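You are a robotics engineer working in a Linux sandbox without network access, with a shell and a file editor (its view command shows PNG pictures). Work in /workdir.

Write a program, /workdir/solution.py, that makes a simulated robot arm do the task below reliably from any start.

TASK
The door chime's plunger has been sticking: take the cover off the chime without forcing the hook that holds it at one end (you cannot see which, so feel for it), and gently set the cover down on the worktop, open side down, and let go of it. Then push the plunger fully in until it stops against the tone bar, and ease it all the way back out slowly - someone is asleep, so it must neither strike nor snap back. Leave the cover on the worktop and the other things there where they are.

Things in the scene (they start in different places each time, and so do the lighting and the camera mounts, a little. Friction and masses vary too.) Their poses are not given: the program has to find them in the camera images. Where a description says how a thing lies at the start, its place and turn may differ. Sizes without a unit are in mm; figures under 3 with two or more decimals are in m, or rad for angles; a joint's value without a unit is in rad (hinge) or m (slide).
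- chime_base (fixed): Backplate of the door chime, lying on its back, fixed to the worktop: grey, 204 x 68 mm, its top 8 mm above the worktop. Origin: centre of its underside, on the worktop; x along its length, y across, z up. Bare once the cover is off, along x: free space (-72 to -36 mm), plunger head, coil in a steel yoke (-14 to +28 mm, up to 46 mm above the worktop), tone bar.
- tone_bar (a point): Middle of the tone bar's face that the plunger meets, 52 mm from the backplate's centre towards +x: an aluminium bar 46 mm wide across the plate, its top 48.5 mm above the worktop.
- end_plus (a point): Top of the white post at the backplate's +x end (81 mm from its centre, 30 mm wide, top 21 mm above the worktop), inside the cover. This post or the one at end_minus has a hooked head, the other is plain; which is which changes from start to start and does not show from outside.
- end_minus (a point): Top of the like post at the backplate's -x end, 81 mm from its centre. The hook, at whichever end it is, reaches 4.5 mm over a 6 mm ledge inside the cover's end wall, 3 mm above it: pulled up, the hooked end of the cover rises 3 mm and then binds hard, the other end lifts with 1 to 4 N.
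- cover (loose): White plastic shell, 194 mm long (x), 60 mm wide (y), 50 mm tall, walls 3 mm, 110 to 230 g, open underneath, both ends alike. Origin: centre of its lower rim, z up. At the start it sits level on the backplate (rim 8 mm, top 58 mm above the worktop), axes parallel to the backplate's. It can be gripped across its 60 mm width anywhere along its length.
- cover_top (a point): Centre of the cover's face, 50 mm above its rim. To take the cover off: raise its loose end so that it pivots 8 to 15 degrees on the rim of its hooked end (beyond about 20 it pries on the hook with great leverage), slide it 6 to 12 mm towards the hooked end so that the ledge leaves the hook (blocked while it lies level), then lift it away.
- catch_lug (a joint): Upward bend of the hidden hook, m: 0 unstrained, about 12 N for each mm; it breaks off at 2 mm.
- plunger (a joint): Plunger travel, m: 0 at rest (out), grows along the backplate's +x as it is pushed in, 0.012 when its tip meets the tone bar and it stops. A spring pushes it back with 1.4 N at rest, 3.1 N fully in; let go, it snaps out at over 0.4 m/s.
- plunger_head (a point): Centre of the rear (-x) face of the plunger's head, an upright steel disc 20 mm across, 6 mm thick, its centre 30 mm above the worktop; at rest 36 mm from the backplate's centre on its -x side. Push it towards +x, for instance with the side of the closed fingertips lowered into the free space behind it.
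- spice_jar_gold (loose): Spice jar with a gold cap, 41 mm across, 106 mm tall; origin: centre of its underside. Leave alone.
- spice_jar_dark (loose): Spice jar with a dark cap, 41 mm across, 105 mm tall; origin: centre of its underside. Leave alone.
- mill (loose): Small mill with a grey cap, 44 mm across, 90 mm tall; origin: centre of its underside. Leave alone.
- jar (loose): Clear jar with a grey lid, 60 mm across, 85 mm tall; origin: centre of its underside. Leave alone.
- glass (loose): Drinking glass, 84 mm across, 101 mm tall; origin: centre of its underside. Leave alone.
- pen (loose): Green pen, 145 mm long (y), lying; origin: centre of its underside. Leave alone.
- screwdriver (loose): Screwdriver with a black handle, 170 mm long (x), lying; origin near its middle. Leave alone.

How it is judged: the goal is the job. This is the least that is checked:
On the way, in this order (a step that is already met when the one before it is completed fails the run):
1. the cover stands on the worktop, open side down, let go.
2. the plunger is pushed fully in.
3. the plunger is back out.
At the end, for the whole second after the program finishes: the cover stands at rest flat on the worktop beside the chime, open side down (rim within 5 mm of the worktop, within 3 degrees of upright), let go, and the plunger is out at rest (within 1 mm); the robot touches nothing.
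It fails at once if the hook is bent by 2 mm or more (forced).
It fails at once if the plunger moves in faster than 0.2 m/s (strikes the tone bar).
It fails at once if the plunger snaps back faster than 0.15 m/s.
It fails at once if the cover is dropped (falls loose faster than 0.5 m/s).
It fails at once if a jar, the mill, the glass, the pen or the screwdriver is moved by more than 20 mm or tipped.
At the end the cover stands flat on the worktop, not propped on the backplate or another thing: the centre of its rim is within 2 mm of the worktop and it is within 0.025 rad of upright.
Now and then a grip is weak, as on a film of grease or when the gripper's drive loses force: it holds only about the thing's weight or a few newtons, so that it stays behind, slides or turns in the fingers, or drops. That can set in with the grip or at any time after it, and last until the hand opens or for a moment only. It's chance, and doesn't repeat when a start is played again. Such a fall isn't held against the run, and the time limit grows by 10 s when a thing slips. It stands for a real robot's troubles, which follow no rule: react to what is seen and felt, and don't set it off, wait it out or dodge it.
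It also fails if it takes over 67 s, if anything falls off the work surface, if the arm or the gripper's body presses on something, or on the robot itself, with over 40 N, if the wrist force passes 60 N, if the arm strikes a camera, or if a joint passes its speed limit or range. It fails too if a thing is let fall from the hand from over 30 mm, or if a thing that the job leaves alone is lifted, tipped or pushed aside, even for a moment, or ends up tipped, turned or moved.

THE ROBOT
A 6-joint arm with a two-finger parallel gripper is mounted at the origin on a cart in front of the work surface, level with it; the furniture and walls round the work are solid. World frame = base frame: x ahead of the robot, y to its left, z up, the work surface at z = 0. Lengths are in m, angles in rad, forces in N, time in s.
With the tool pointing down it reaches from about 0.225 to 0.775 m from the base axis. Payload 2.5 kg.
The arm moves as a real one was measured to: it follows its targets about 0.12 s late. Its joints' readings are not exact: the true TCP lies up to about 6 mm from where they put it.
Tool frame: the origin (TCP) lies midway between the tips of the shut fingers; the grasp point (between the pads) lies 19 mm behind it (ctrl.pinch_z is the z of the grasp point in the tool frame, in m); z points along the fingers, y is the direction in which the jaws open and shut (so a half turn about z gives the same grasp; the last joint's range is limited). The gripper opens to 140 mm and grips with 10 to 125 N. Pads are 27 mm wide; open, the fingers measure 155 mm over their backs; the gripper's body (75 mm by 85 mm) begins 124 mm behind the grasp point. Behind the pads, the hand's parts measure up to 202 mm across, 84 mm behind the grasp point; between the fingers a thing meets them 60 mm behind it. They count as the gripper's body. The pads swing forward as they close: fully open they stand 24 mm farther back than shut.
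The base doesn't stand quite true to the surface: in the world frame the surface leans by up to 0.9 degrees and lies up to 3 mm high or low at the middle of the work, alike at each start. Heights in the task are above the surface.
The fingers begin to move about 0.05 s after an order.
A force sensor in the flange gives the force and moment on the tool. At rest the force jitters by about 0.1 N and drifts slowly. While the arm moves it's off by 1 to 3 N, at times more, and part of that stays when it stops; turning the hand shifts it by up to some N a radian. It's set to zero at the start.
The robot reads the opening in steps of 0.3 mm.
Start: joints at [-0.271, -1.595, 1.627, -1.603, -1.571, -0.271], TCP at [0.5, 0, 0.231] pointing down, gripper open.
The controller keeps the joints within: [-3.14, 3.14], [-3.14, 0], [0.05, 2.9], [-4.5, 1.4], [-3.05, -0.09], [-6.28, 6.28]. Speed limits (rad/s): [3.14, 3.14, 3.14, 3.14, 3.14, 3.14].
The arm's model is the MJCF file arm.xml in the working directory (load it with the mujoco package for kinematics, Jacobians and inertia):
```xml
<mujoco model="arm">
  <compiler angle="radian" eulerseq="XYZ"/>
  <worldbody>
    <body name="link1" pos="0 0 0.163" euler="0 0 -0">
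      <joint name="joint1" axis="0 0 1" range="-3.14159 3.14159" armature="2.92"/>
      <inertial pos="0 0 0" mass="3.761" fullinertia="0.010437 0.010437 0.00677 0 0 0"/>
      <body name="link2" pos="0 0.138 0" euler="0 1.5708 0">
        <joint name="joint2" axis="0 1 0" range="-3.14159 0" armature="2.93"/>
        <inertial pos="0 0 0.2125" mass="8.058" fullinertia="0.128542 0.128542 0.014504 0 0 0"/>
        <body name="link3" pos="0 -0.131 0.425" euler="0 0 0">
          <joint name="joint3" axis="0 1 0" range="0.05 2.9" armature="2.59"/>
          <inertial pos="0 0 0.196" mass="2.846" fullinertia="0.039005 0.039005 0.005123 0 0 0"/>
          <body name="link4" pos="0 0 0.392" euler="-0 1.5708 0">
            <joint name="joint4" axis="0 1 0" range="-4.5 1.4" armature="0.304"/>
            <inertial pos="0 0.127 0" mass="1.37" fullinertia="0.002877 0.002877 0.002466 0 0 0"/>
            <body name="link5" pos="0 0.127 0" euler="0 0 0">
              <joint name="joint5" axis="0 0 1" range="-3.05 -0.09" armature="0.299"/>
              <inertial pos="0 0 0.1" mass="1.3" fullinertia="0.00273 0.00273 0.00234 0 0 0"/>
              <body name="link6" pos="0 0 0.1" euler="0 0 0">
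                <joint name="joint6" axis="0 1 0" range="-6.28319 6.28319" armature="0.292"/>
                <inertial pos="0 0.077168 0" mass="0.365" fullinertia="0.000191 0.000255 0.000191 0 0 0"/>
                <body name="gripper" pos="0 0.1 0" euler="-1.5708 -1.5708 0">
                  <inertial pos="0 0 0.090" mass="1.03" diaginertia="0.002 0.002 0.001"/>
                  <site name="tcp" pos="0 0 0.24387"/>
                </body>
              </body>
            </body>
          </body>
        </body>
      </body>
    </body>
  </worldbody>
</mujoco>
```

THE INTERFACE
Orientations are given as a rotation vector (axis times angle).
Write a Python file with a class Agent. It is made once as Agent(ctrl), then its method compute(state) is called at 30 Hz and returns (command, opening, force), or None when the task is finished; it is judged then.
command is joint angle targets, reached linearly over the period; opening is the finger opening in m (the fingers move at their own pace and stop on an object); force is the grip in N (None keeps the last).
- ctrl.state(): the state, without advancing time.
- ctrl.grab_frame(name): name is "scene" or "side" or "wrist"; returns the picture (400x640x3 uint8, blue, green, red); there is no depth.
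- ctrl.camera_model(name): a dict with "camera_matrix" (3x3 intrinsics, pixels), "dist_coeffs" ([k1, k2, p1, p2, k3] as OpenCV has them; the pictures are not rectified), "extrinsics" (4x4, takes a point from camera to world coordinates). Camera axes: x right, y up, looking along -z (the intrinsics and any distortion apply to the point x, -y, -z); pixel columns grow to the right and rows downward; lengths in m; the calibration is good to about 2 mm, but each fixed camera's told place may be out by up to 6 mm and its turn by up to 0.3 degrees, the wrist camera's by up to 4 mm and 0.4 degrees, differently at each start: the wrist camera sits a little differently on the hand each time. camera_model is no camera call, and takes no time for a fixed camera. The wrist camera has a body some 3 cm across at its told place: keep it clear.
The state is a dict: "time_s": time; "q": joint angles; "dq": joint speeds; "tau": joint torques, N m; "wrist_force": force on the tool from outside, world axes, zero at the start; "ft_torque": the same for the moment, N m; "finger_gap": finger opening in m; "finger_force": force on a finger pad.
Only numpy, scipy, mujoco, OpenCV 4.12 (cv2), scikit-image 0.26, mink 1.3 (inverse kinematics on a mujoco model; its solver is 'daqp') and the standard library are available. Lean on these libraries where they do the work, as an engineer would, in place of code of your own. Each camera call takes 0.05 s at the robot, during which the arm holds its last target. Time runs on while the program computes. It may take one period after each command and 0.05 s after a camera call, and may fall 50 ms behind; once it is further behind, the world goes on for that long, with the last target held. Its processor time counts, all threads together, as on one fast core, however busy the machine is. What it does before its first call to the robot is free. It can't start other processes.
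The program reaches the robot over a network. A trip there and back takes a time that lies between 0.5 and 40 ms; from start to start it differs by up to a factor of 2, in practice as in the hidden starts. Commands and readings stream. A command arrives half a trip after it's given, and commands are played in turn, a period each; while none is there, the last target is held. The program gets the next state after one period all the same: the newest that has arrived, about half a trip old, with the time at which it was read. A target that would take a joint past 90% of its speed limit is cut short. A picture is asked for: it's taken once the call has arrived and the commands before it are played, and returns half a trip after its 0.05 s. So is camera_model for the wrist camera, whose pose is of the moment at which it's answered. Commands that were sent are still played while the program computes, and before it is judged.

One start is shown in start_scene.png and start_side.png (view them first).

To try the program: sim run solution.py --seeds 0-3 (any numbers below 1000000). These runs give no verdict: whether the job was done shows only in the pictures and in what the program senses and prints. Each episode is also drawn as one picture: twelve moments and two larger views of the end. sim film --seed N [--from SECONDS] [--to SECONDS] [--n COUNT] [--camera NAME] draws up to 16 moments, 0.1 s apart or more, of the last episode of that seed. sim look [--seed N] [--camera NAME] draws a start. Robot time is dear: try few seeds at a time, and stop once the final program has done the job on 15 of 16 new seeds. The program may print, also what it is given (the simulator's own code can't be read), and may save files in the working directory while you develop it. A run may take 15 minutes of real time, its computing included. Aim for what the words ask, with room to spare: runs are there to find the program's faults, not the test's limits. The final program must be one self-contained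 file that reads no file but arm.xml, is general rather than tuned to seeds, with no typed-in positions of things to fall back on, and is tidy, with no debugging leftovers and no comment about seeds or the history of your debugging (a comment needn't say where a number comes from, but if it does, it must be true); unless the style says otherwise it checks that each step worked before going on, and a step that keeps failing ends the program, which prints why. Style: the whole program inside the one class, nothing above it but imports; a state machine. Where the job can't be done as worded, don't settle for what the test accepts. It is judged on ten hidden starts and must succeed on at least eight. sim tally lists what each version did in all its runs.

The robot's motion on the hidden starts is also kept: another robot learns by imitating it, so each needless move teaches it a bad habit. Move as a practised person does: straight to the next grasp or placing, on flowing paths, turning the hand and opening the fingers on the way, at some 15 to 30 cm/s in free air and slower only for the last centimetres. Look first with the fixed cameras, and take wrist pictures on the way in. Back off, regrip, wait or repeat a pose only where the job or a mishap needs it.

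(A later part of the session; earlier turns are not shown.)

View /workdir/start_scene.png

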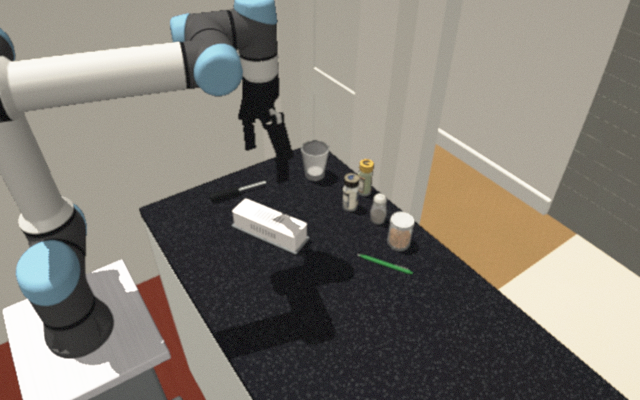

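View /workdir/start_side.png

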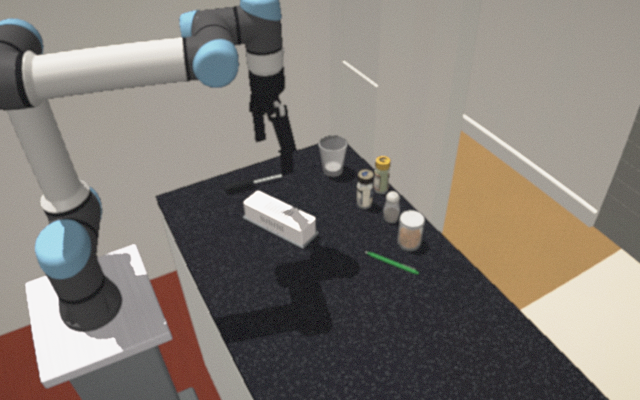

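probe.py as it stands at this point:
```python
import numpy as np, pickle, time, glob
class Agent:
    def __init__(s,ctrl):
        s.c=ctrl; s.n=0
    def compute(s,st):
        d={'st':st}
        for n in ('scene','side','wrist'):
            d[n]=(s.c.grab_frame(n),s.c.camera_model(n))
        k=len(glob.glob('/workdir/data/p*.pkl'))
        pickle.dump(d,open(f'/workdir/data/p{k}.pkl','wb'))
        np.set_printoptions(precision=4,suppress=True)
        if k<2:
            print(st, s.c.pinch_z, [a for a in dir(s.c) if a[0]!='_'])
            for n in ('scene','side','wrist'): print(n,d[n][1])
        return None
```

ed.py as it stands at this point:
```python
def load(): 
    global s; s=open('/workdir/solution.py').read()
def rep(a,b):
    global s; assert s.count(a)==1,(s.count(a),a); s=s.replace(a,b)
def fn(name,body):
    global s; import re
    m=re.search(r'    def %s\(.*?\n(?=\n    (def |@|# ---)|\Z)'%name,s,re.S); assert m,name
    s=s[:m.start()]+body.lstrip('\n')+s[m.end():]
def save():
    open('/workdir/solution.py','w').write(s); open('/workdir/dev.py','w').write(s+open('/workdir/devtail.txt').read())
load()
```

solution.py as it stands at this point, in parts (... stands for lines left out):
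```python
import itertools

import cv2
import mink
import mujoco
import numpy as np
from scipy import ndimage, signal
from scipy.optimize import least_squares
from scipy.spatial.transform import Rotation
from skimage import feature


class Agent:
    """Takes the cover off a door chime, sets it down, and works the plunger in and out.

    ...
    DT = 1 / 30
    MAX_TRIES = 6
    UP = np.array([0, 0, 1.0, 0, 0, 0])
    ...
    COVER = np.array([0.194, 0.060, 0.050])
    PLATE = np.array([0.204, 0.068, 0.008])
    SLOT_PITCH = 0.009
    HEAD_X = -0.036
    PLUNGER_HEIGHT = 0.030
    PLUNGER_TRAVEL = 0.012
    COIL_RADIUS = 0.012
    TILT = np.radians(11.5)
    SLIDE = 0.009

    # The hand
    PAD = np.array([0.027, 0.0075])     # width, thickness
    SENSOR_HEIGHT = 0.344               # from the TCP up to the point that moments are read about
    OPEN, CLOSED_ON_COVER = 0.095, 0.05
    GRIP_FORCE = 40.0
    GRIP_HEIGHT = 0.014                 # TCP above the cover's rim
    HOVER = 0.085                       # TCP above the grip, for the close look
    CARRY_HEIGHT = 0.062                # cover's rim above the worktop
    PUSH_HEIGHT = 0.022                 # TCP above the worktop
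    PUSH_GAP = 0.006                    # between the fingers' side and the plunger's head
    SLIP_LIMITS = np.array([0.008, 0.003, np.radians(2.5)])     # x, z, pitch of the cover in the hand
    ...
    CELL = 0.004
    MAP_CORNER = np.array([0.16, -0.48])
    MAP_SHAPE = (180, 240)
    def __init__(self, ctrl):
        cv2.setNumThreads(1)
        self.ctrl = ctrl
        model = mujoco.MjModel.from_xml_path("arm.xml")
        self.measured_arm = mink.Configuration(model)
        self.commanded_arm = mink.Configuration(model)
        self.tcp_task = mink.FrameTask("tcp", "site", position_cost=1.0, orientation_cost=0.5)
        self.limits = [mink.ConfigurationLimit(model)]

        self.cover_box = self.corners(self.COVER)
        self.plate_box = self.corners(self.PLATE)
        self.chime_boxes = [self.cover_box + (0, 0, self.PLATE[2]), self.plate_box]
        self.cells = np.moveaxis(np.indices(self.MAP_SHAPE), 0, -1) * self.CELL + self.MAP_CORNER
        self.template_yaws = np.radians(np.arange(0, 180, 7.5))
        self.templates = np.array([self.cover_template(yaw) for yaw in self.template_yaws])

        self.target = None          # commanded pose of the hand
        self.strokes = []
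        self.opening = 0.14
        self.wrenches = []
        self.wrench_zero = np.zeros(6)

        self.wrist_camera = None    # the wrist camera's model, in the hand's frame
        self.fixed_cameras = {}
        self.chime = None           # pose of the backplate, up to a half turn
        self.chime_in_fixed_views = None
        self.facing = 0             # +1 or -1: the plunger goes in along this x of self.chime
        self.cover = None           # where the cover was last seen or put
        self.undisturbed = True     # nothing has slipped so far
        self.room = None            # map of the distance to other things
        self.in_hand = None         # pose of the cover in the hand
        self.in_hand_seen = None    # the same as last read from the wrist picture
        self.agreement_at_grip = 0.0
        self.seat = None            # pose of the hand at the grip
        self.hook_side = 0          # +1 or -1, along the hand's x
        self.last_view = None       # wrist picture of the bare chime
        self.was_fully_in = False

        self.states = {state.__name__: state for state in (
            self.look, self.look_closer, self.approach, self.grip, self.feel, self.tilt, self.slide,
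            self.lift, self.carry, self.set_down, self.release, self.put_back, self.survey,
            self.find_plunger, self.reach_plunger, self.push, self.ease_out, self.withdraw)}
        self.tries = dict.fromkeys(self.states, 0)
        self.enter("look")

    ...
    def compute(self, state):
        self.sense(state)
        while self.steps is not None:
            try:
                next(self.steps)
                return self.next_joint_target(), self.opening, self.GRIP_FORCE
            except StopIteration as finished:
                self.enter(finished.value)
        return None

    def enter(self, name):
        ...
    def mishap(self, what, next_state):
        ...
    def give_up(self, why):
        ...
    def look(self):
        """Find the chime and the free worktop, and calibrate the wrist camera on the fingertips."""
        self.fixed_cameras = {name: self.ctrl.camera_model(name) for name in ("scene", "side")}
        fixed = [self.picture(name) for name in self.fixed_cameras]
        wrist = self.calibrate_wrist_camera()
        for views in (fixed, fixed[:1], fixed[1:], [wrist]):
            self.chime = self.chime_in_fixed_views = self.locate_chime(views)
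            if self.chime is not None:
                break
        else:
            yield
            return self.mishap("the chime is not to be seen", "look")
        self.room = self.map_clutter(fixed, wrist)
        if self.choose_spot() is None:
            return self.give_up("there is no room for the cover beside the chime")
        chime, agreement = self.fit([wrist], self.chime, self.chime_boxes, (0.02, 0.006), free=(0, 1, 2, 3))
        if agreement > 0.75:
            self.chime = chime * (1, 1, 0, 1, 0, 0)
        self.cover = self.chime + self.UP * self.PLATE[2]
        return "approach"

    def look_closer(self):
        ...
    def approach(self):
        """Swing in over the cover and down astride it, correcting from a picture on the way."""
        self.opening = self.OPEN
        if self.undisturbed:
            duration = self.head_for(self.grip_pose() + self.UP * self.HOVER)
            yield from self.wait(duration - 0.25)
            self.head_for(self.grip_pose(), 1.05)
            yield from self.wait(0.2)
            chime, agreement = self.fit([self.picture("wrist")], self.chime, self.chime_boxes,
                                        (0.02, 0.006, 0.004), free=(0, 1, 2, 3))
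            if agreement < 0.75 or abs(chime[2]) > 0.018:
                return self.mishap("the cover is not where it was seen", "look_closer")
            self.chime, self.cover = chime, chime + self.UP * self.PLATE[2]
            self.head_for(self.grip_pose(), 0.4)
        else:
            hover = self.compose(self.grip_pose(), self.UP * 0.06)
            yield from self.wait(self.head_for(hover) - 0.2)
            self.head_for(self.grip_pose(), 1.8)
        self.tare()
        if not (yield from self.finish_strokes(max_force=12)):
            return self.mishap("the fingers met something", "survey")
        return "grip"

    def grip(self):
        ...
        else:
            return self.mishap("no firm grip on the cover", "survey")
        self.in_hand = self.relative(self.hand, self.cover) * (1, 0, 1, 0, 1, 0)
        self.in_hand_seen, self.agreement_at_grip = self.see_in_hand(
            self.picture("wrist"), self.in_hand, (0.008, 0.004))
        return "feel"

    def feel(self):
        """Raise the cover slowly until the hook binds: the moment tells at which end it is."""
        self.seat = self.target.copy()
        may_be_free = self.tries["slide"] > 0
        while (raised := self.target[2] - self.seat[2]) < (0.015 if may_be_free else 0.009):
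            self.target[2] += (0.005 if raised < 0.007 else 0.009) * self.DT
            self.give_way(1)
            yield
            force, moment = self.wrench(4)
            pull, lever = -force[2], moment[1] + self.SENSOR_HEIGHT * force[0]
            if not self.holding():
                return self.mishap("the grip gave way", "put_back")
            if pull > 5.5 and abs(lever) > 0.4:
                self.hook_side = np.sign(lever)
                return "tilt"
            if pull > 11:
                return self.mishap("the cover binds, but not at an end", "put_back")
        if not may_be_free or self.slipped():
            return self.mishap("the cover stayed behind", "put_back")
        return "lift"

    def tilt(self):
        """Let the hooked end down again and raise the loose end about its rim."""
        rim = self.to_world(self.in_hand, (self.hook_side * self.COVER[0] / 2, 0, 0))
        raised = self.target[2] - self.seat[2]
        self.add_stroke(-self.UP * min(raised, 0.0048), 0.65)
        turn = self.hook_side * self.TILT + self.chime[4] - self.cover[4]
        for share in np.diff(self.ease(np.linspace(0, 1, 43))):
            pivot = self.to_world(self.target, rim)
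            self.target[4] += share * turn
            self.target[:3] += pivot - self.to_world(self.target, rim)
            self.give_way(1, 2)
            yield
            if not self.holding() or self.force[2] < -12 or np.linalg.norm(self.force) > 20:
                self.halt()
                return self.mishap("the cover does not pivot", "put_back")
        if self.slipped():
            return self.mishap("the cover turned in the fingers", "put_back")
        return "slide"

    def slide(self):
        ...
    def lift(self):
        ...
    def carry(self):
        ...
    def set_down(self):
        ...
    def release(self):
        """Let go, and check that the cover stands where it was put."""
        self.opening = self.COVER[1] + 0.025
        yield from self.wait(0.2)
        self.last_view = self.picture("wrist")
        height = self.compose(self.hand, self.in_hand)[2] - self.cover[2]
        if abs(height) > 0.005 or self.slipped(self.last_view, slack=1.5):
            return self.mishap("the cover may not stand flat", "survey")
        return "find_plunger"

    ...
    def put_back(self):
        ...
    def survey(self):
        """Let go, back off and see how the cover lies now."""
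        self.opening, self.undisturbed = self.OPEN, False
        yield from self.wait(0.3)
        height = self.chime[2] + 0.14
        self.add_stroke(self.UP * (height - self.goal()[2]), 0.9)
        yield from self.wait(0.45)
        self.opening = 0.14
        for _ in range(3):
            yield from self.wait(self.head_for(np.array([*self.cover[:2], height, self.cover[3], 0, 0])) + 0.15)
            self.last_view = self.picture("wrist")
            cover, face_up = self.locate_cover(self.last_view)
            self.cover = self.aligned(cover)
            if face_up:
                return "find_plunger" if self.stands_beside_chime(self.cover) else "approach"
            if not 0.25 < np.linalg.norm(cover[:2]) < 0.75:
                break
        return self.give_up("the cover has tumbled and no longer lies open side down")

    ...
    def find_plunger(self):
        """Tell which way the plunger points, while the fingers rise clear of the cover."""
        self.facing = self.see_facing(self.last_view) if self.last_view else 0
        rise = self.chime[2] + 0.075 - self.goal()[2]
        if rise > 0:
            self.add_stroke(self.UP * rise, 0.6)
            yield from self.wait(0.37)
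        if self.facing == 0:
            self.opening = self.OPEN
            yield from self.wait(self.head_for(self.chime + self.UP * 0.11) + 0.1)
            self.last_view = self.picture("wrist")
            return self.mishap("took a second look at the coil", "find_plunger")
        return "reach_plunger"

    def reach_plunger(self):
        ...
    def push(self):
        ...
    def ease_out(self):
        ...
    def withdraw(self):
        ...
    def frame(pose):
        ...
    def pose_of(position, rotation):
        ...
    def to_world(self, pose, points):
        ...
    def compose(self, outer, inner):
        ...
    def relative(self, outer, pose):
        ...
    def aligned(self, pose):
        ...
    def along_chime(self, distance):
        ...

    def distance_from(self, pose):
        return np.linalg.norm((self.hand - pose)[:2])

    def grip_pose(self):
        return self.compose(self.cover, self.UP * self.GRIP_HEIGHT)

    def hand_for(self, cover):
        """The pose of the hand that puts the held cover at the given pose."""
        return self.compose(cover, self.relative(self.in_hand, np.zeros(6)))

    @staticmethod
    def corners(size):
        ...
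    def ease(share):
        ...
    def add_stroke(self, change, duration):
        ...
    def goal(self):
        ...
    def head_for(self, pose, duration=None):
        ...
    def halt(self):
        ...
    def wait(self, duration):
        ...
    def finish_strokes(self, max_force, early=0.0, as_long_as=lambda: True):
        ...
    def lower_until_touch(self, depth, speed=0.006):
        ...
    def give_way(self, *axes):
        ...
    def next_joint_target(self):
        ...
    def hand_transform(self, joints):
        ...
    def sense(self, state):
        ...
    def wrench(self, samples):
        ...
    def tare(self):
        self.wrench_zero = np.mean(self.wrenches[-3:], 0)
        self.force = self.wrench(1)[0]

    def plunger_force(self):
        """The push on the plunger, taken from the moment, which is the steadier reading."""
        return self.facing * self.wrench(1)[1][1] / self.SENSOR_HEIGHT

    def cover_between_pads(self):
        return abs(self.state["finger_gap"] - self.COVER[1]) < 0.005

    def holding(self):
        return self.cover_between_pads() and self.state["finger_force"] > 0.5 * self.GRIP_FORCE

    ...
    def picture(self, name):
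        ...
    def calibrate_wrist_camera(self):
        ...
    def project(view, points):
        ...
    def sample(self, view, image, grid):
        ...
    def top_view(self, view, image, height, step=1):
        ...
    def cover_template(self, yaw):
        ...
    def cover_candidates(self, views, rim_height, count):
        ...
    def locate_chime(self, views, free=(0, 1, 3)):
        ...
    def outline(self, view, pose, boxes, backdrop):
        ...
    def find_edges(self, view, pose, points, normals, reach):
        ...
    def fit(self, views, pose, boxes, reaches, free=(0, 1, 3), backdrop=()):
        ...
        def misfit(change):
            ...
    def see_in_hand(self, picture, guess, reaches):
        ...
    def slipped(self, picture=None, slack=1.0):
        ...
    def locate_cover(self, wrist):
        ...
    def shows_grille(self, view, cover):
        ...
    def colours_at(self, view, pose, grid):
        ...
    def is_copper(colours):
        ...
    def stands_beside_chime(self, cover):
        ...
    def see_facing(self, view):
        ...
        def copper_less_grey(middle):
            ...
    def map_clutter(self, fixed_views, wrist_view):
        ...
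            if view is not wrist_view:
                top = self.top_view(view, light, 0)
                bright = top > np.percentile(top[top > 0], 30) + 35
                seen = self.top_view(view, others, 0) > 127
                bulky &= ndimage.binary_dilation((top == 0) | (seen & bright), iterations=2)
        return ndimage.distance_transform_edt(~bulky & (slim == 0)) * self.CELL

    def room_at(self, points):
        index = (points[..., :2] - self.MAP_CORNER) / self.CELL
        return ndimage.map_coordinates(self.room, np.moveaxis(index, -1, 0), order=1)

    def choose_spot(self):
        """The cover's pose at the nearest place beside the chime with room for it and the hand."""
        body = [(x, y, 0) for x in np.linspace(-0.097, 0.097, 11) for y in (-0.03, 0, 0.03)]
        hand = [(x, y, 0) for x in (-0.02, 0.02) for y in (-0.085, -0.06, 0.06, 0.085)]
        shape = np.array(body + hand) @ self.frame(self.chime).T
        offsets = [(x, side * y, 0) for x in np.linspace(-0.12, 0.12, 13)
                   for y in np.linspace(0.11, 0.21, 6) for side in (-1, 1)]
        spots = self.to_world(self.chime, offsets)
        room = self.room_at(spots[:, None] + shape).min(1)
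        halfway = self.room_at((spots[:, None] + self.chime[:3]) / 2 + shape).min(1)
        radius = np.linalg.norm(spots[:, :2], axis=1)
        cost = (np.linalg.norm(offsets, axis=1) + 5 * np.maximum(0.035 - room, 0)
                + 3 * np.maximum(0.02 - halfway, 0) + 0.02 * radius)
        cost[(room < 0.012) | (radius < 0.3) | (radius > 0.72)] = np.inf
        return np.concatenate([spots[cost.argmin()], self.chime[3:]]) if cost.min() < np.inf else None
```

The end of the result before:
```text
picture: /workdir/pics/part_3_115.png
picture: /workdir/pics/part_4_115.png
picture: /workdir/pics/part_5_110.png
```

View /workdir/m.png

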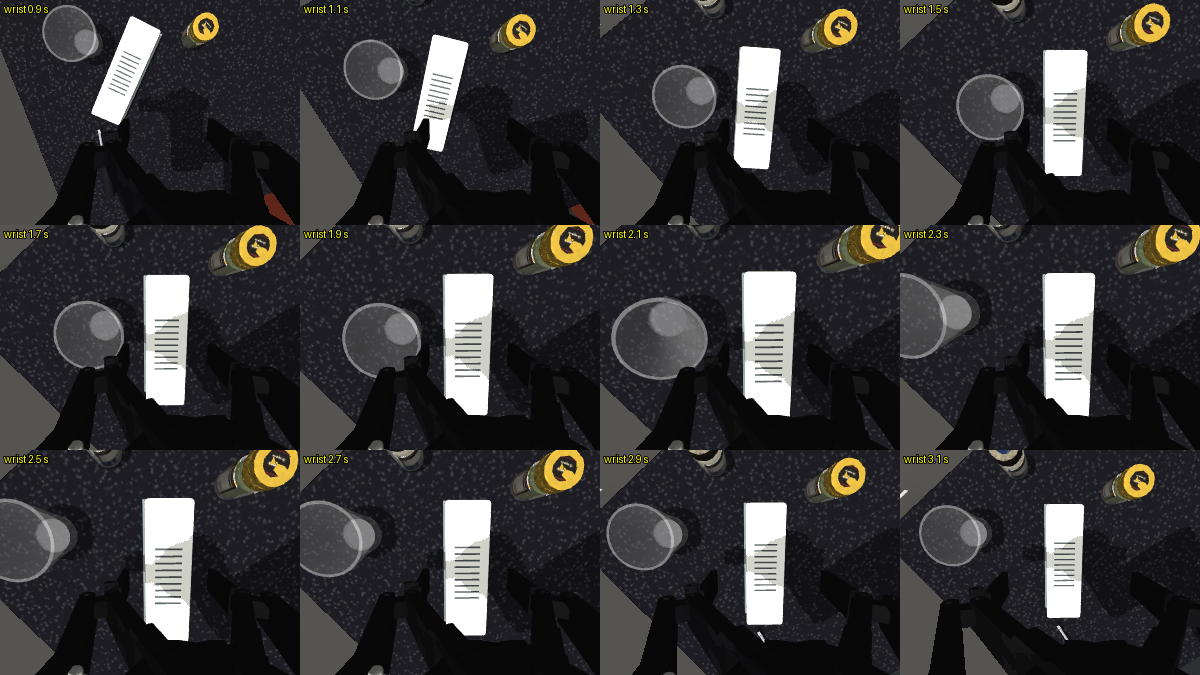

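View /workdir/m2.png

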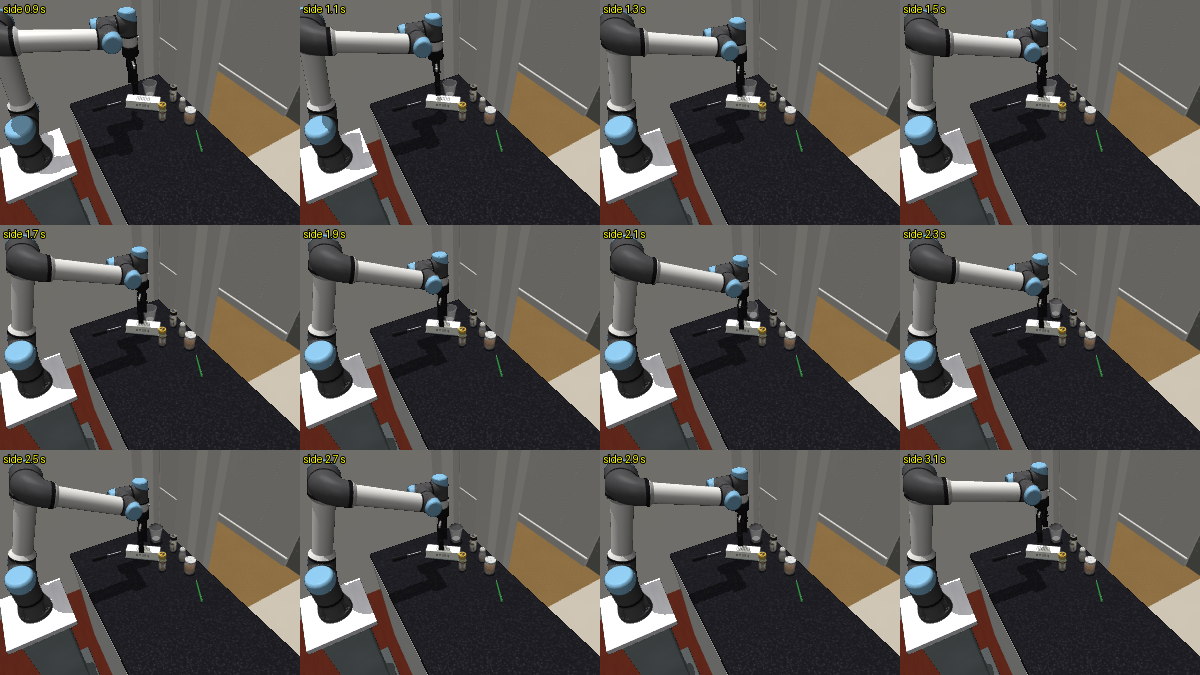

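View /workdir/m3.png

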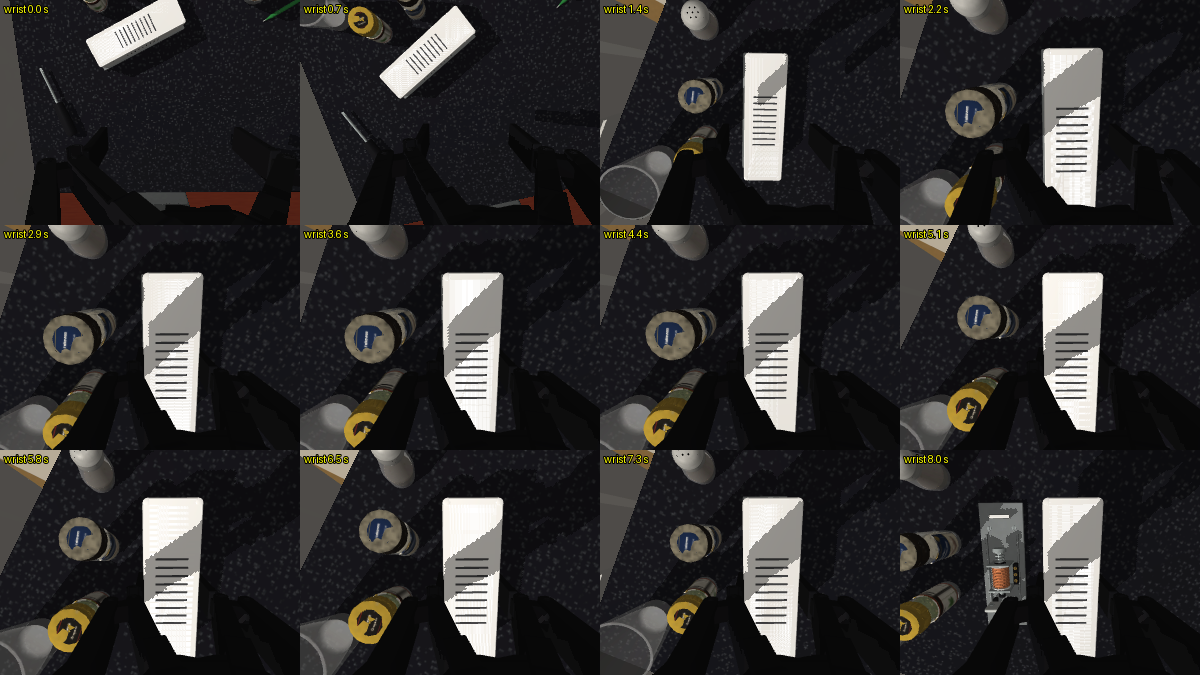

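```bash
cd /workdir; sim run probe.py --seeds 110,115 | grep -c ran; python3 - <<'E'
from ed import *
import ed
rep("    def room_at(self, points):\n        index = (points[..., :2] - self.MAP_CORNER) / self.CELL\n        return ndimage.map_coordinates(self.room, np.moveaxis(index, -1, 0), order=1)\n",'''    def map_tall_things(self, fixed_views):
        """Distance from each map cell to the nearest jar or glass: cells that are light all the way up."""
        fingers = [self.to_world(self.hand, self.corners(self.FINGER_BOX) + (0, side * 0.085, 0.02))
                   for side in (-1, 1)]
        lit, seen = 0, 0
        for view in fixed_views:
            light = cv2.morphologyEx(view["image"].max(2), cv2.MORPH_CLOSE, np.ones((3, 3), np.uint8))
            ground = self.top_view(view, light, 0, step=4)
            things = (light > np.percentile(ground[ground > 0], 30) + 35).astype(np.float32)
            clear = np.ones_like(things)
            for finger in fingers:
                cv2.fillConvexPoly(clear, cv2.convexHull(self.project(view, finger).astype(np.int32)), 0)
            for height in np.linspace(0.01, 0.085, 6):
                lit = lit + self.top_view(view, things * clear, height)
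                seen = seen + self.top_view(view, clear, height)
        from_chime = np.abs((self.cells - self.chime[:2]) @ self.frame(self.chime)[:2, :2])
        tall = (lit > 0.88 * seen) & (seen > 2) & (from_chime > self.PLATE[:2] / 2 + 0.025).any(-1)
        return ndimage.distance_transform_edt(~ndimage.binary_opening(tall)) * self.CELL

    def read_map(self, grid, points):
        index = (points[..., :2] - self.MAP_CORNER) / self.CELL
        return ndimage.map_coordinates(grid, np.moveaxis(index, -1, 0), order=1)

    def finger_footprint(self, offset):
        """The outer parts of the open fingers, seen from above, in the frame of the cover they span."""
        return [(offset + x, side * y, 0) for x in (-0.02, 0, 0.02) for y in (0.055, 0.075) for side in (-1, 1)]

    def choose_grip_offset(self, cover):
        """Where along the cover to grip: in the middle, unless a tall thing stands in the fingers' way."""
        offsets = np.linspace(-0.07, 0.07, 29)
        footprints = self.to_world(cover, [self.finger_footprint(offset) for offset in offsets])
        room = self.read_map(self.headroom, footprints).min(1)
        return offsets[(0.1 * np.abs(offsets) + np.maximum(0.03 - room, 0)).argmin()]
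''')
rep("room = self.room_at(spots[:, None] + shape)","room = self.read_map(self.room, spots[:, None] + shape)")
rep("halfway = self.room_at((spots","halfway = self.read_map(self.room, (spots")
rep('''        hand = [(x, y, 0) for x in (-0.02, 0.02) for y in (-0.085, -0.06, 0.06, 0.085)]
        shape = np.array(body + hand) @''','''        shape = np.array(body + self.finger_footprint(self.grip_offset)) @''')
rep("    SENSOR_HEIGHT","    FINGER_BOX = np.array([0.04, 0.04, 0.12])       # encloses an open finger\n    SENSOR_HEIGHT") if 0 else None
ed.s=ed.s.replace("    SENSOR_HEIGHT = ","    FINGER_BOX = np.array([0.04, 0.04, 0.12])       # encloses an open finger\n    SENSOR_HEIGHT = ")
rep("        self.in_hand = None ","        self.headroom = None        # the same for the tall things only\n        self.grip_offset = 0.0      # from the cover's middle, along the hand's x\n        self.in_hand = None ")
save()
E
cat > t9.py <<'E'
import time,pickle,sys,glob
exec(open('solution.py').read())
np.set_printoptions(precision=3,suppress=True,linewidth=200)
a=Agent(None);a.target=np.zeros(6);a.hand=np.array([.5,0,.231,0,0,0]);S=[]
for f in sorted(glob.glob('data/p*'),key=lambda f:-int(f[6:-4])):
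    d=pickle.load(open(f,'rb'));S.append([dict(d[n][1],image=d[n][0],grey=cv2.medianBlur(cv2.cvtColor(d[n][0],cv2.COLOR_BGR2GRAY),3)) for n in('scene','side','wrist')])
for f in sorted(glob.glob('data/r_*')): S.append([p[2] for p in pickle.load(open(f,'rb'))[1][:3]])
seen=set();I=[]
for V in S:
    c=a.locate_chime(V[:2]);key=(round(c[0]*200),round(c[1]*200))
    if key in seen: continue
    seen.add(key);a.chime=c;t=time.time();a.headroom=a.map_tall_things(V[:2]);t=time.time()-t
    g=a.choose_grip_offset(c);r=lambda o:a.read_map(a.headroom,a.to_world(c,a.finger_footprint(o))).min()*1e3
    print(len(I),c[[0,1,3]],'%.3f g %.0f room0 %.0f room %.0f'%(t,g*1e3,r(0),r(g)))
    m=(255*(a.top_view(V[0],V[0]['image'],0)/255)**.6).astype('u1');m[a.headroom==0]=m[a.headroom==0]//2+np.array([127,40,0],'u1')
    m=cv2.resize(m,None,fx=2,fy=2);px=lambda P:((P[:,:2]-a.MAP_CORNER)/a.CELL*2+.5)[:,::-1].astype('i4')
    cv2.polylines(m,[cv2.convexHull(px(a.to_world(c,a.cover_box)))],True,(0,0,255))
    cv2.polylines(m,[cv2.convexHull(px(a.to_world(c,a.finger_footprint(g))))],True,(0,255,0))
    I.append(m[::-1,::-1][:240,50:370])
I+=[I[0]*0]*(-len(I)%6)
cv2.imwrite('m.png',np.vstack([np.hstack(I[i:i+6]) for i in range(0,len(I),6)]))
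E
python3 t9.py
```

View /workdir/m.png

```text
2
0 [ 0.654  0.053 -1.114] 0.193 g 25 room0 0 room 12
1 [ 0.627  0.085 -0.687] 0.142 g -55 room0 0 room 33
2 [ 0.575 -0.014  1.003] 0.159 g 0 room0 85 room 85
3 [ 0.435 -0.089 -1.47 ] 0.144 g 0 room0 131 room 131
4 [ 0.477 -0.042 -1.555] 0.141 g 0 room0 166 room 166
5 [ 0.479 -0.085  1.463] 0.141 g 0 room0 163 room 163
6 [0.572 0.047 1.416] 0.142 g 0 room0 58 room 58
7 [0.582 0.016 1.456] 0.155 g 0 room0 83 room 83
8 [0.574 0.066 1.153] 0.236 g 0 room0 109 room 109
9 [ 0.494 -0.016  1.456] 0.153 g 0 room0 173 room 173
10 [0.563 0.031 1.036] 0.170 g 0 room0 115 room 115
11 [ 0.457 -0.133  1.152] 0.143 g 0 room0 149 room 149
12 [ 0.536  0.044 -1.391] 0.135 g 0 room0 109 room 109
13 [0.545 0.027 1.438] 0.139 g 0 room0 74 room 74
14 [ 0.538 -0.117  0.45 ] 0.114 g 0 room0 104 room 104
15 [0.658 0.127 1.305] 0.112 g 0 room0 84 room 84
16 [ 0.529 -0.139 -1.563] 0.118 g 0 room0 112 room 112
17 [ 0.449 -0.023  1.384] 0.115 g 0 room0 139 room 139
18 [ 0.628 -0.001 -1.525] 0.114 g 0 room0 87 room 87
19 [ 0.61  -0.123  1.218] 0.121 g 0 room0 98 room 98
20 [0.6   0.051 1.129] 0.129 g 0 room0 80 room 80
21 [ 0.62  -0.147  0.714] 0.128 g 0 room0 49 room 49
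22 [ 0.57   0.115 -1.175] 0.126 g 0 room0 127 room 127
23 [ 0.484 -0.135 -1.49 ] 0.122 g 0 room0 144 room 144
24 [ 0.477 -0.018  0.773] 0.112 g 0 room0 174 room 174
25 [ 0.496  0.023 -1.499] 0.135 g 0 room0 184 room 184
26 [ 0.513 -0.031 -0.957] 0.131 g 0 room0 192 room 192
27 [ 0.553 -0.011  1.22 ] 0.122 g 0 room0 109 room 109
28 [ 0.577  0.046 -1.217] 0.126 g 0 room0 98 room 98
29 [ 0.599 -0.084  1.204] 0.122 g -20 room0 20 room 31
30 [ 0.61  -0.001 -1.447] 0.134 g 0 room0 46 room 46
31 [ 0.616  0.055 -1.213] 0.129 g 20 room0 11 room 30
32 [0.649 0.045 0.811] 0.138 g 0 room0 92 room 92
```

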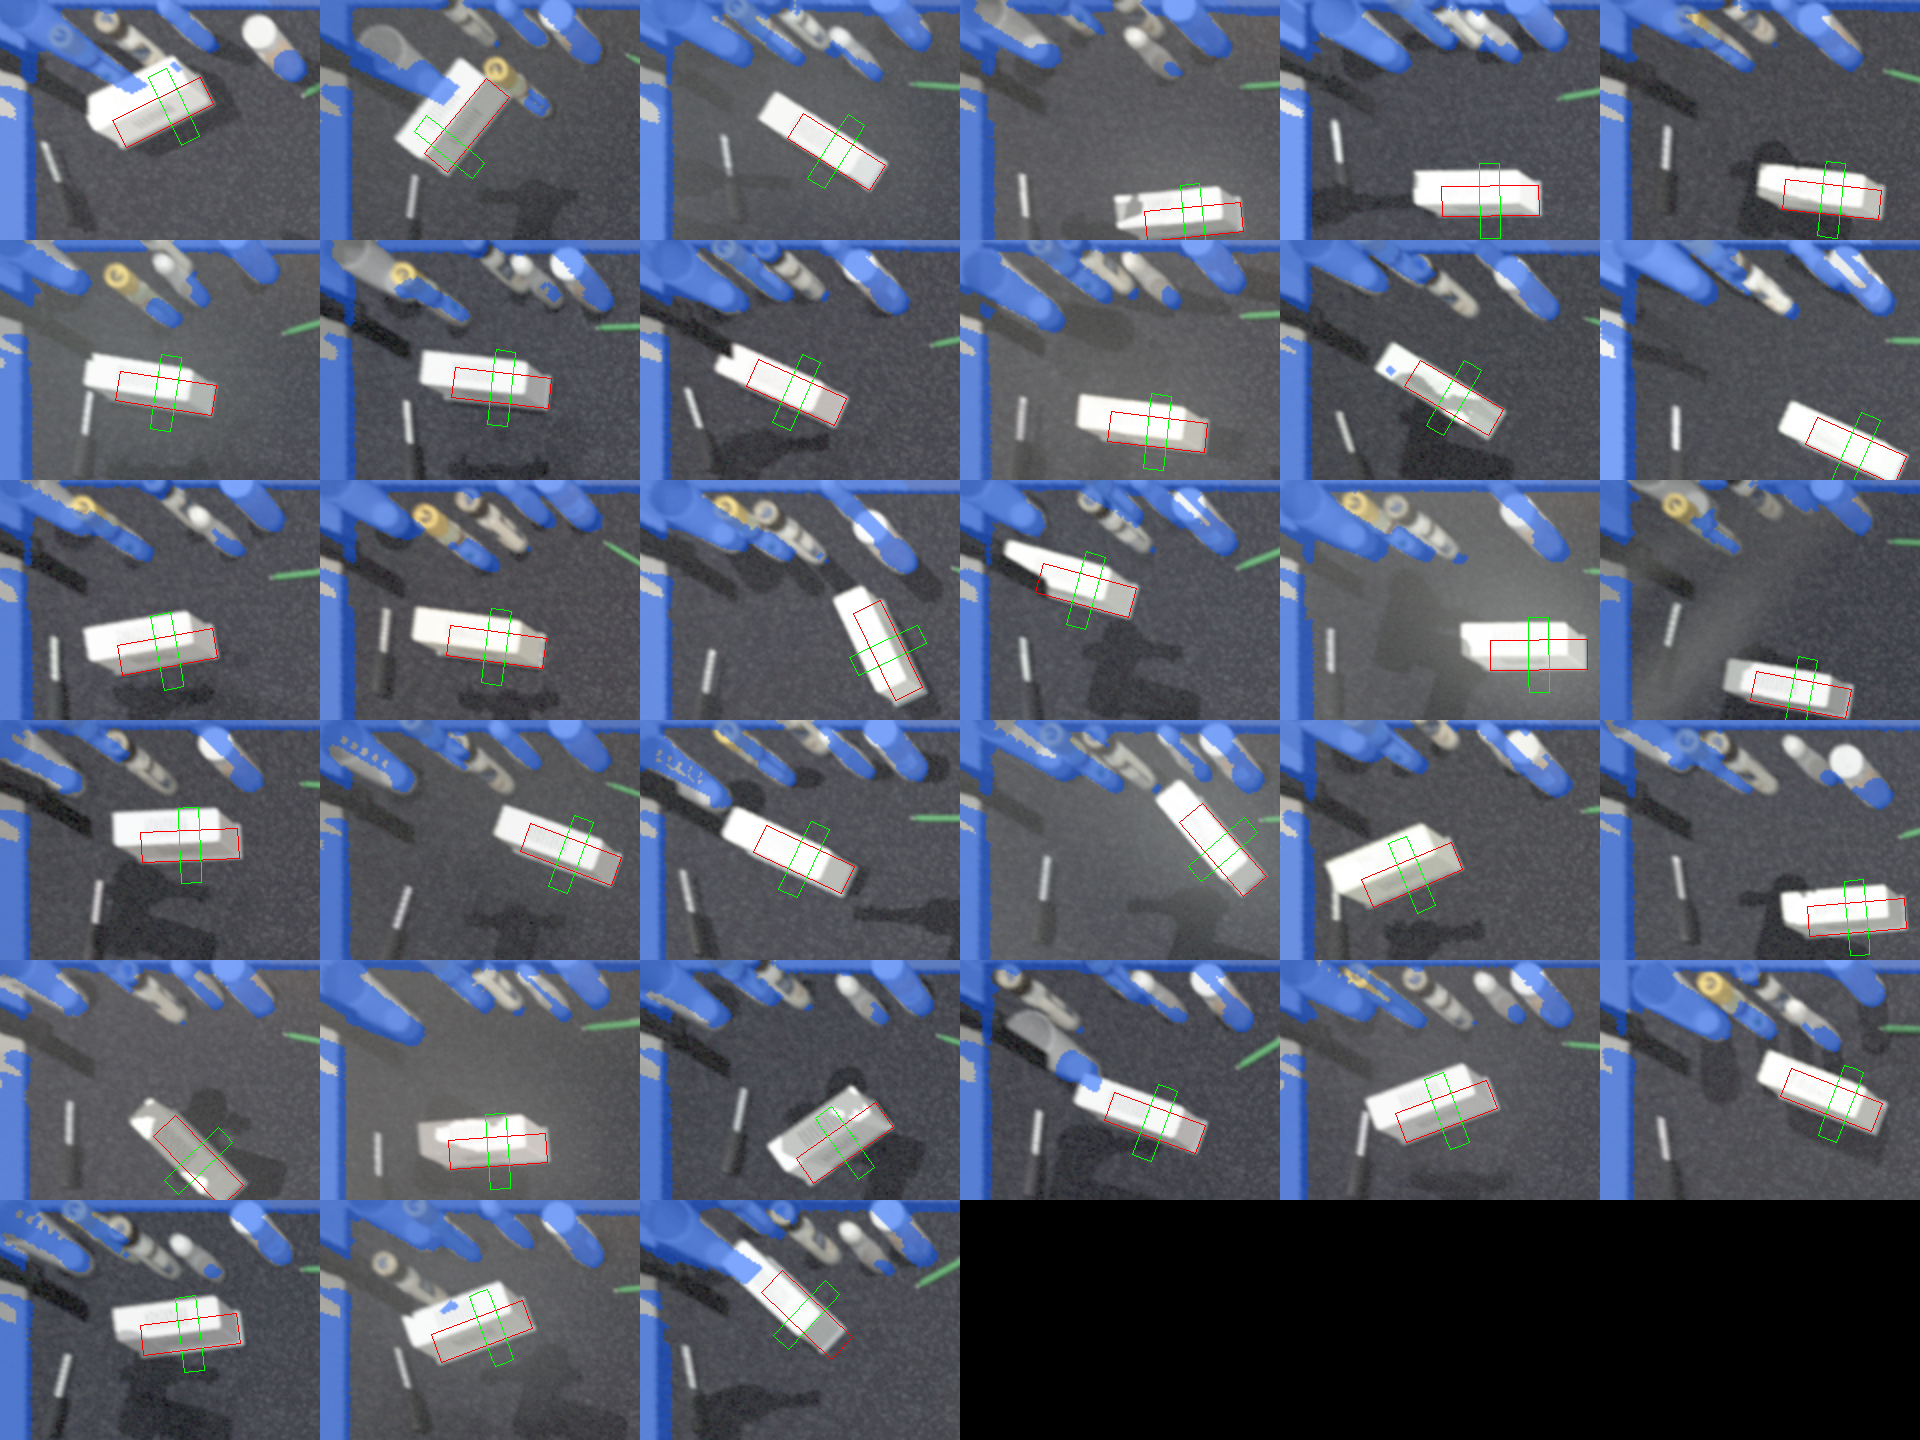

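```bash
cd /workdir; python3 - <<'E'
from ed import *
import ed
fn('map_tall_things','''
    def find_tall_things(self, fixed_views):
        """Points near the chime on which a jar or glass may stand: they look light from low to high."""
        x, y = np.meshgrid(*[np.arange(-0.2, 0.2, self.CELL)] * 2)
        floor = self.to_world(self.chime, np.dstack([x, y, np.zeros_like(x)]))
        fingers = [self.to_world(self.hand, self.corners(self.FINGER_BOX) + (0, side * 0.085, 0.02))
                   for side in (-1, 1)]
        votes = 0
        for view in fixed_views:
            light = cv2.medianBlur(view["image"].max(2), 3)
            things = (light > np.percentile(self.sample(view, light, floor), 30) + 32).astype(np.uint8)
            things = cv2.morphologyEx(things, cv2.MORPH_CLOSE, np.ones((9, 5), np.uint8))
            in_sight = np.ones_like(things)
            for finger in fingers:
                cv2.fillConvexPoly(in_sight, cv2.convexHull(self.project(view, finger).astype(np.int32)), 0)
            ballot = np.dstack([things * in_sight, in_sight]).astype(np.float32)
            votes = votes + sum(self.sample(view, ballot, floor + (0, 0, z)) for z in np.linspace(0.01, 0.08, 6))
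        off_chime = (abs(x) > self.PLATE[0] / 2 + 0.02) | (abs(y) > self.PLATE[1] / 2 + 0.02)
        tall = (votes[..., 0] > 0.8 * votes[..., 1]) & (votes[..., 1] > 2) & off_chime
        return floor[ndimage.binary_opening(tall), :2]
''')
fn('read_map','''
    def room_at(self, points):
        index = (points[..., :2] - self.MAP_CORNER) / self.CELL
        return ndimage.map_coordinates(self.room, np.moveaxis(index, -1, 0), order=1)
''')
ed.s=ed.s.replace("self.read_map(self.room, ","self.room_at(")
rep("        room = self.read_map(self.headroom, footprints).min(1)\n","        room = KDTree(self.tall_things).query(footprints[..., :2])[0].min(1)\n")
rep("from scipy.spatial.transform","from scipy.spatial import KDTree\nfrom scipy.spatial.transform")
rep("self.headroom = None        # the same for the tall things only","self.tall_things = None     # points on which something may stand in the hand's way")
rep("for y in (0.055, 0.075) for side","for y in (0.055, 0.072) for side")
rep("        if self.choose_spot() is None:\n","        self.tall_things = self.find_tall_things(fixed)\n        self.grip_offset = self.choose_grip_offset(self.chime)\n        if self.choose_spot() is None:\n")
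rep("        self.room = self.map_clutter(fixed, wrist)\n","        self.room = self.map_clutter(fixed, wrist)\n")
rep("self.compose(self.cover, self.UP * self.GRIP_HEIGHT)","self.compose(self.cover, np.array([self.grip_offset, 0, self.GRIP_HEIGHT, 0, 0, 0]))")
rep("            if face_up:\n","            if face_up:\n                self.grip_offset = self.choose_grip_offset(self.cover)\n")
rep("OPEN, CLOSED_ON_COVER = 0.095, 0.05","OPEN, CLOSED_ON_COVER = 0.082, 0.05")
rep("self.opening = self.COVER[1] + 0.025","self.opening = self.OPEN")
rep('''            self.opening = self.OPEN
            yield from self.wait(self.head_for(self.chime + self.UP * 0.11) + 0.1)''','''            self.opening = self.OPEN
            yield from self.wait(self.head_for(self.chime + self.UP * 0.12) + 0.1)''')
rep('''        yield from self.wait(0.45)
        self.opening = 0.14
''','''        yield from self.wait(0.6)
        self.opening = 0.14
''')
# off-centre grip
rep("return self.next_joint_target(), self.opening, self.GRIP_FORCE","return self.next_joint_target(), self.opening, self.grip_force()")
rep('''    def cover_between_pads(self):''','''    def grip_force(self):
        """Firmer the further the grip is from the cover's middle, against the greater moment."""
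        return self.GRIP_FORCE * (1 + abs(self.grip_offset) / (self.COVER[0] / 2))

    def cover_between_pads(self):''')
rep("> 0.5 * self.GRIP_FORCE","> 0.5 * self.grip_force()")
fn('feel','''
    def feel(self):
        """Raise the cover slowly until the hook binds: the moment tells at which end it is."""
        self.seat = self.target.copy()
        binds_by = self.rise_to_bind(-np.sign(self.grip_offset) or 1) + 0.004
        may_be_free = self.tries["slide"] > 0
        while self.target[2] - self.seat[2] < binds_by + 0.006 * may_be_free:
            self.target[2] += 0.005 * self.DT
            self.give_way(1)
            yield
            force, moment = self.wrench(4)
            pull = -force[2]
            about_middle = moment[1] + self.SENSOR_HEIGHT * force[0] + self.grip_offset * pull
            if not self.holding():
                return self.mishap("the grip gave way", "put_back")
            if pull > 5.5 and abs(about_middle) > 0.4:
                self.hook_side = np.sign(about_middle)
                return "tilt"
            if pull > 11:
                return self.mishap("the cover binds, but not at an end", "put_back")
        if not may_be_free or self.slipped():
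            return self.mishap("the cover stayed behind", "put_back")
        return "lift"
''')
rep("min(raised, 0.0048)","min(raised, self.rise_to_bind(self.hook_side))")
rep('''    def hand_for(self''','''    def rise_to_bind(self, hook_side):
        """How far the hand rises until it feels the hook: its play, and the give of the grip."""
        leverage = 1 - hook_side * self.grip_offset / (self.COVER[0] / 2)
        return self.HOOK_PLAY + 0.0008 + 0.001 * leverage ** 2

    def hand_for(self''')
rep("    TILT =","    HOOK_PLAY = 0.003\n    TILT =")
t=open('devtail.txt').read().replace("lever {m[1]+.344*f[0]:.2f}","g {s.grip_offset*1e3:.0f} lever {m[1]+.344*f[0]-s.grip_offset*f[2]:.2f}")
open('devtail.txt','w').write(t)
save()
t=open('t9.py').read()
t=t.replace("a.headroom=a.map_tall_things(V[:2])","a.tall_things=a.find_tall_things(V[:2])").replace("a.read_map(a.headroom,a.to_world(c,a.finger_footprint(o))).min()","KDTree(a.tall_things).query(a.to_world(c,a.finger_footprint(o))[:,:2])[0].min()")
t=t.replace("m[a.headroom==0]=m[a.headroom==0]//2+np.array([127,40,0],'u1')","ij=tuple(np.clip(((a.tall_things-a.MAP_CORNER)/a.CELL).round().astype(int),0,(179,239)).T);m[ij]=m[ij]//2+np.array([127,40,0],'u1')")
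open('t9.py','w').write(t)
E
python3 t9.py | awk '$NF<70'; python3 -c "
from scipy.spatial import KDTree;import numpy as np;print(KDTree(np.zeros((0,2))).query(np.zeros((2,3,2)))[0])"
```

View /workdir/m.png

```text
0 [ 0.654  0.053 -1.114] 0.068 g -10 room0 0 room 2
1 [ 0.627  0.085 -0.687] 0.060 g -60 room0 0 room 33
6 [0.572 0.047 1.416] 0.078 g 0 room0 56 room 56
7 [0.582 0.016 1.456] 0.079 g 0 room0 65 room 65
15 [0.658 0.127 1.305] 0.039 g 0 room0 52 room 52
18 [ 0.628 -0.001 -1.525] 0.037 g 30 room0 20 room 30
21 [ 0.62  -0.147  0.714] 0.036 g 0 room0 47 room 47
22 [ 0.57   0.115 -1.175] 0.037 g 30 room0 6 room 34
29 [ 0.599 -0.084  1.204] 0.031 g -20 room0 20 room 31
30 [ 0.61  -0.001 -1.447] 0.032 g 0 room0 40 room 40
31 [ 0.616  0.055 -1.213] 0.033 g 35 room0 1 room 31
32 [0.649 0.045 0.811] 0.032 g 0 room0 30 room 30
[[inf inf inf]
 [inf inf inf]]
```

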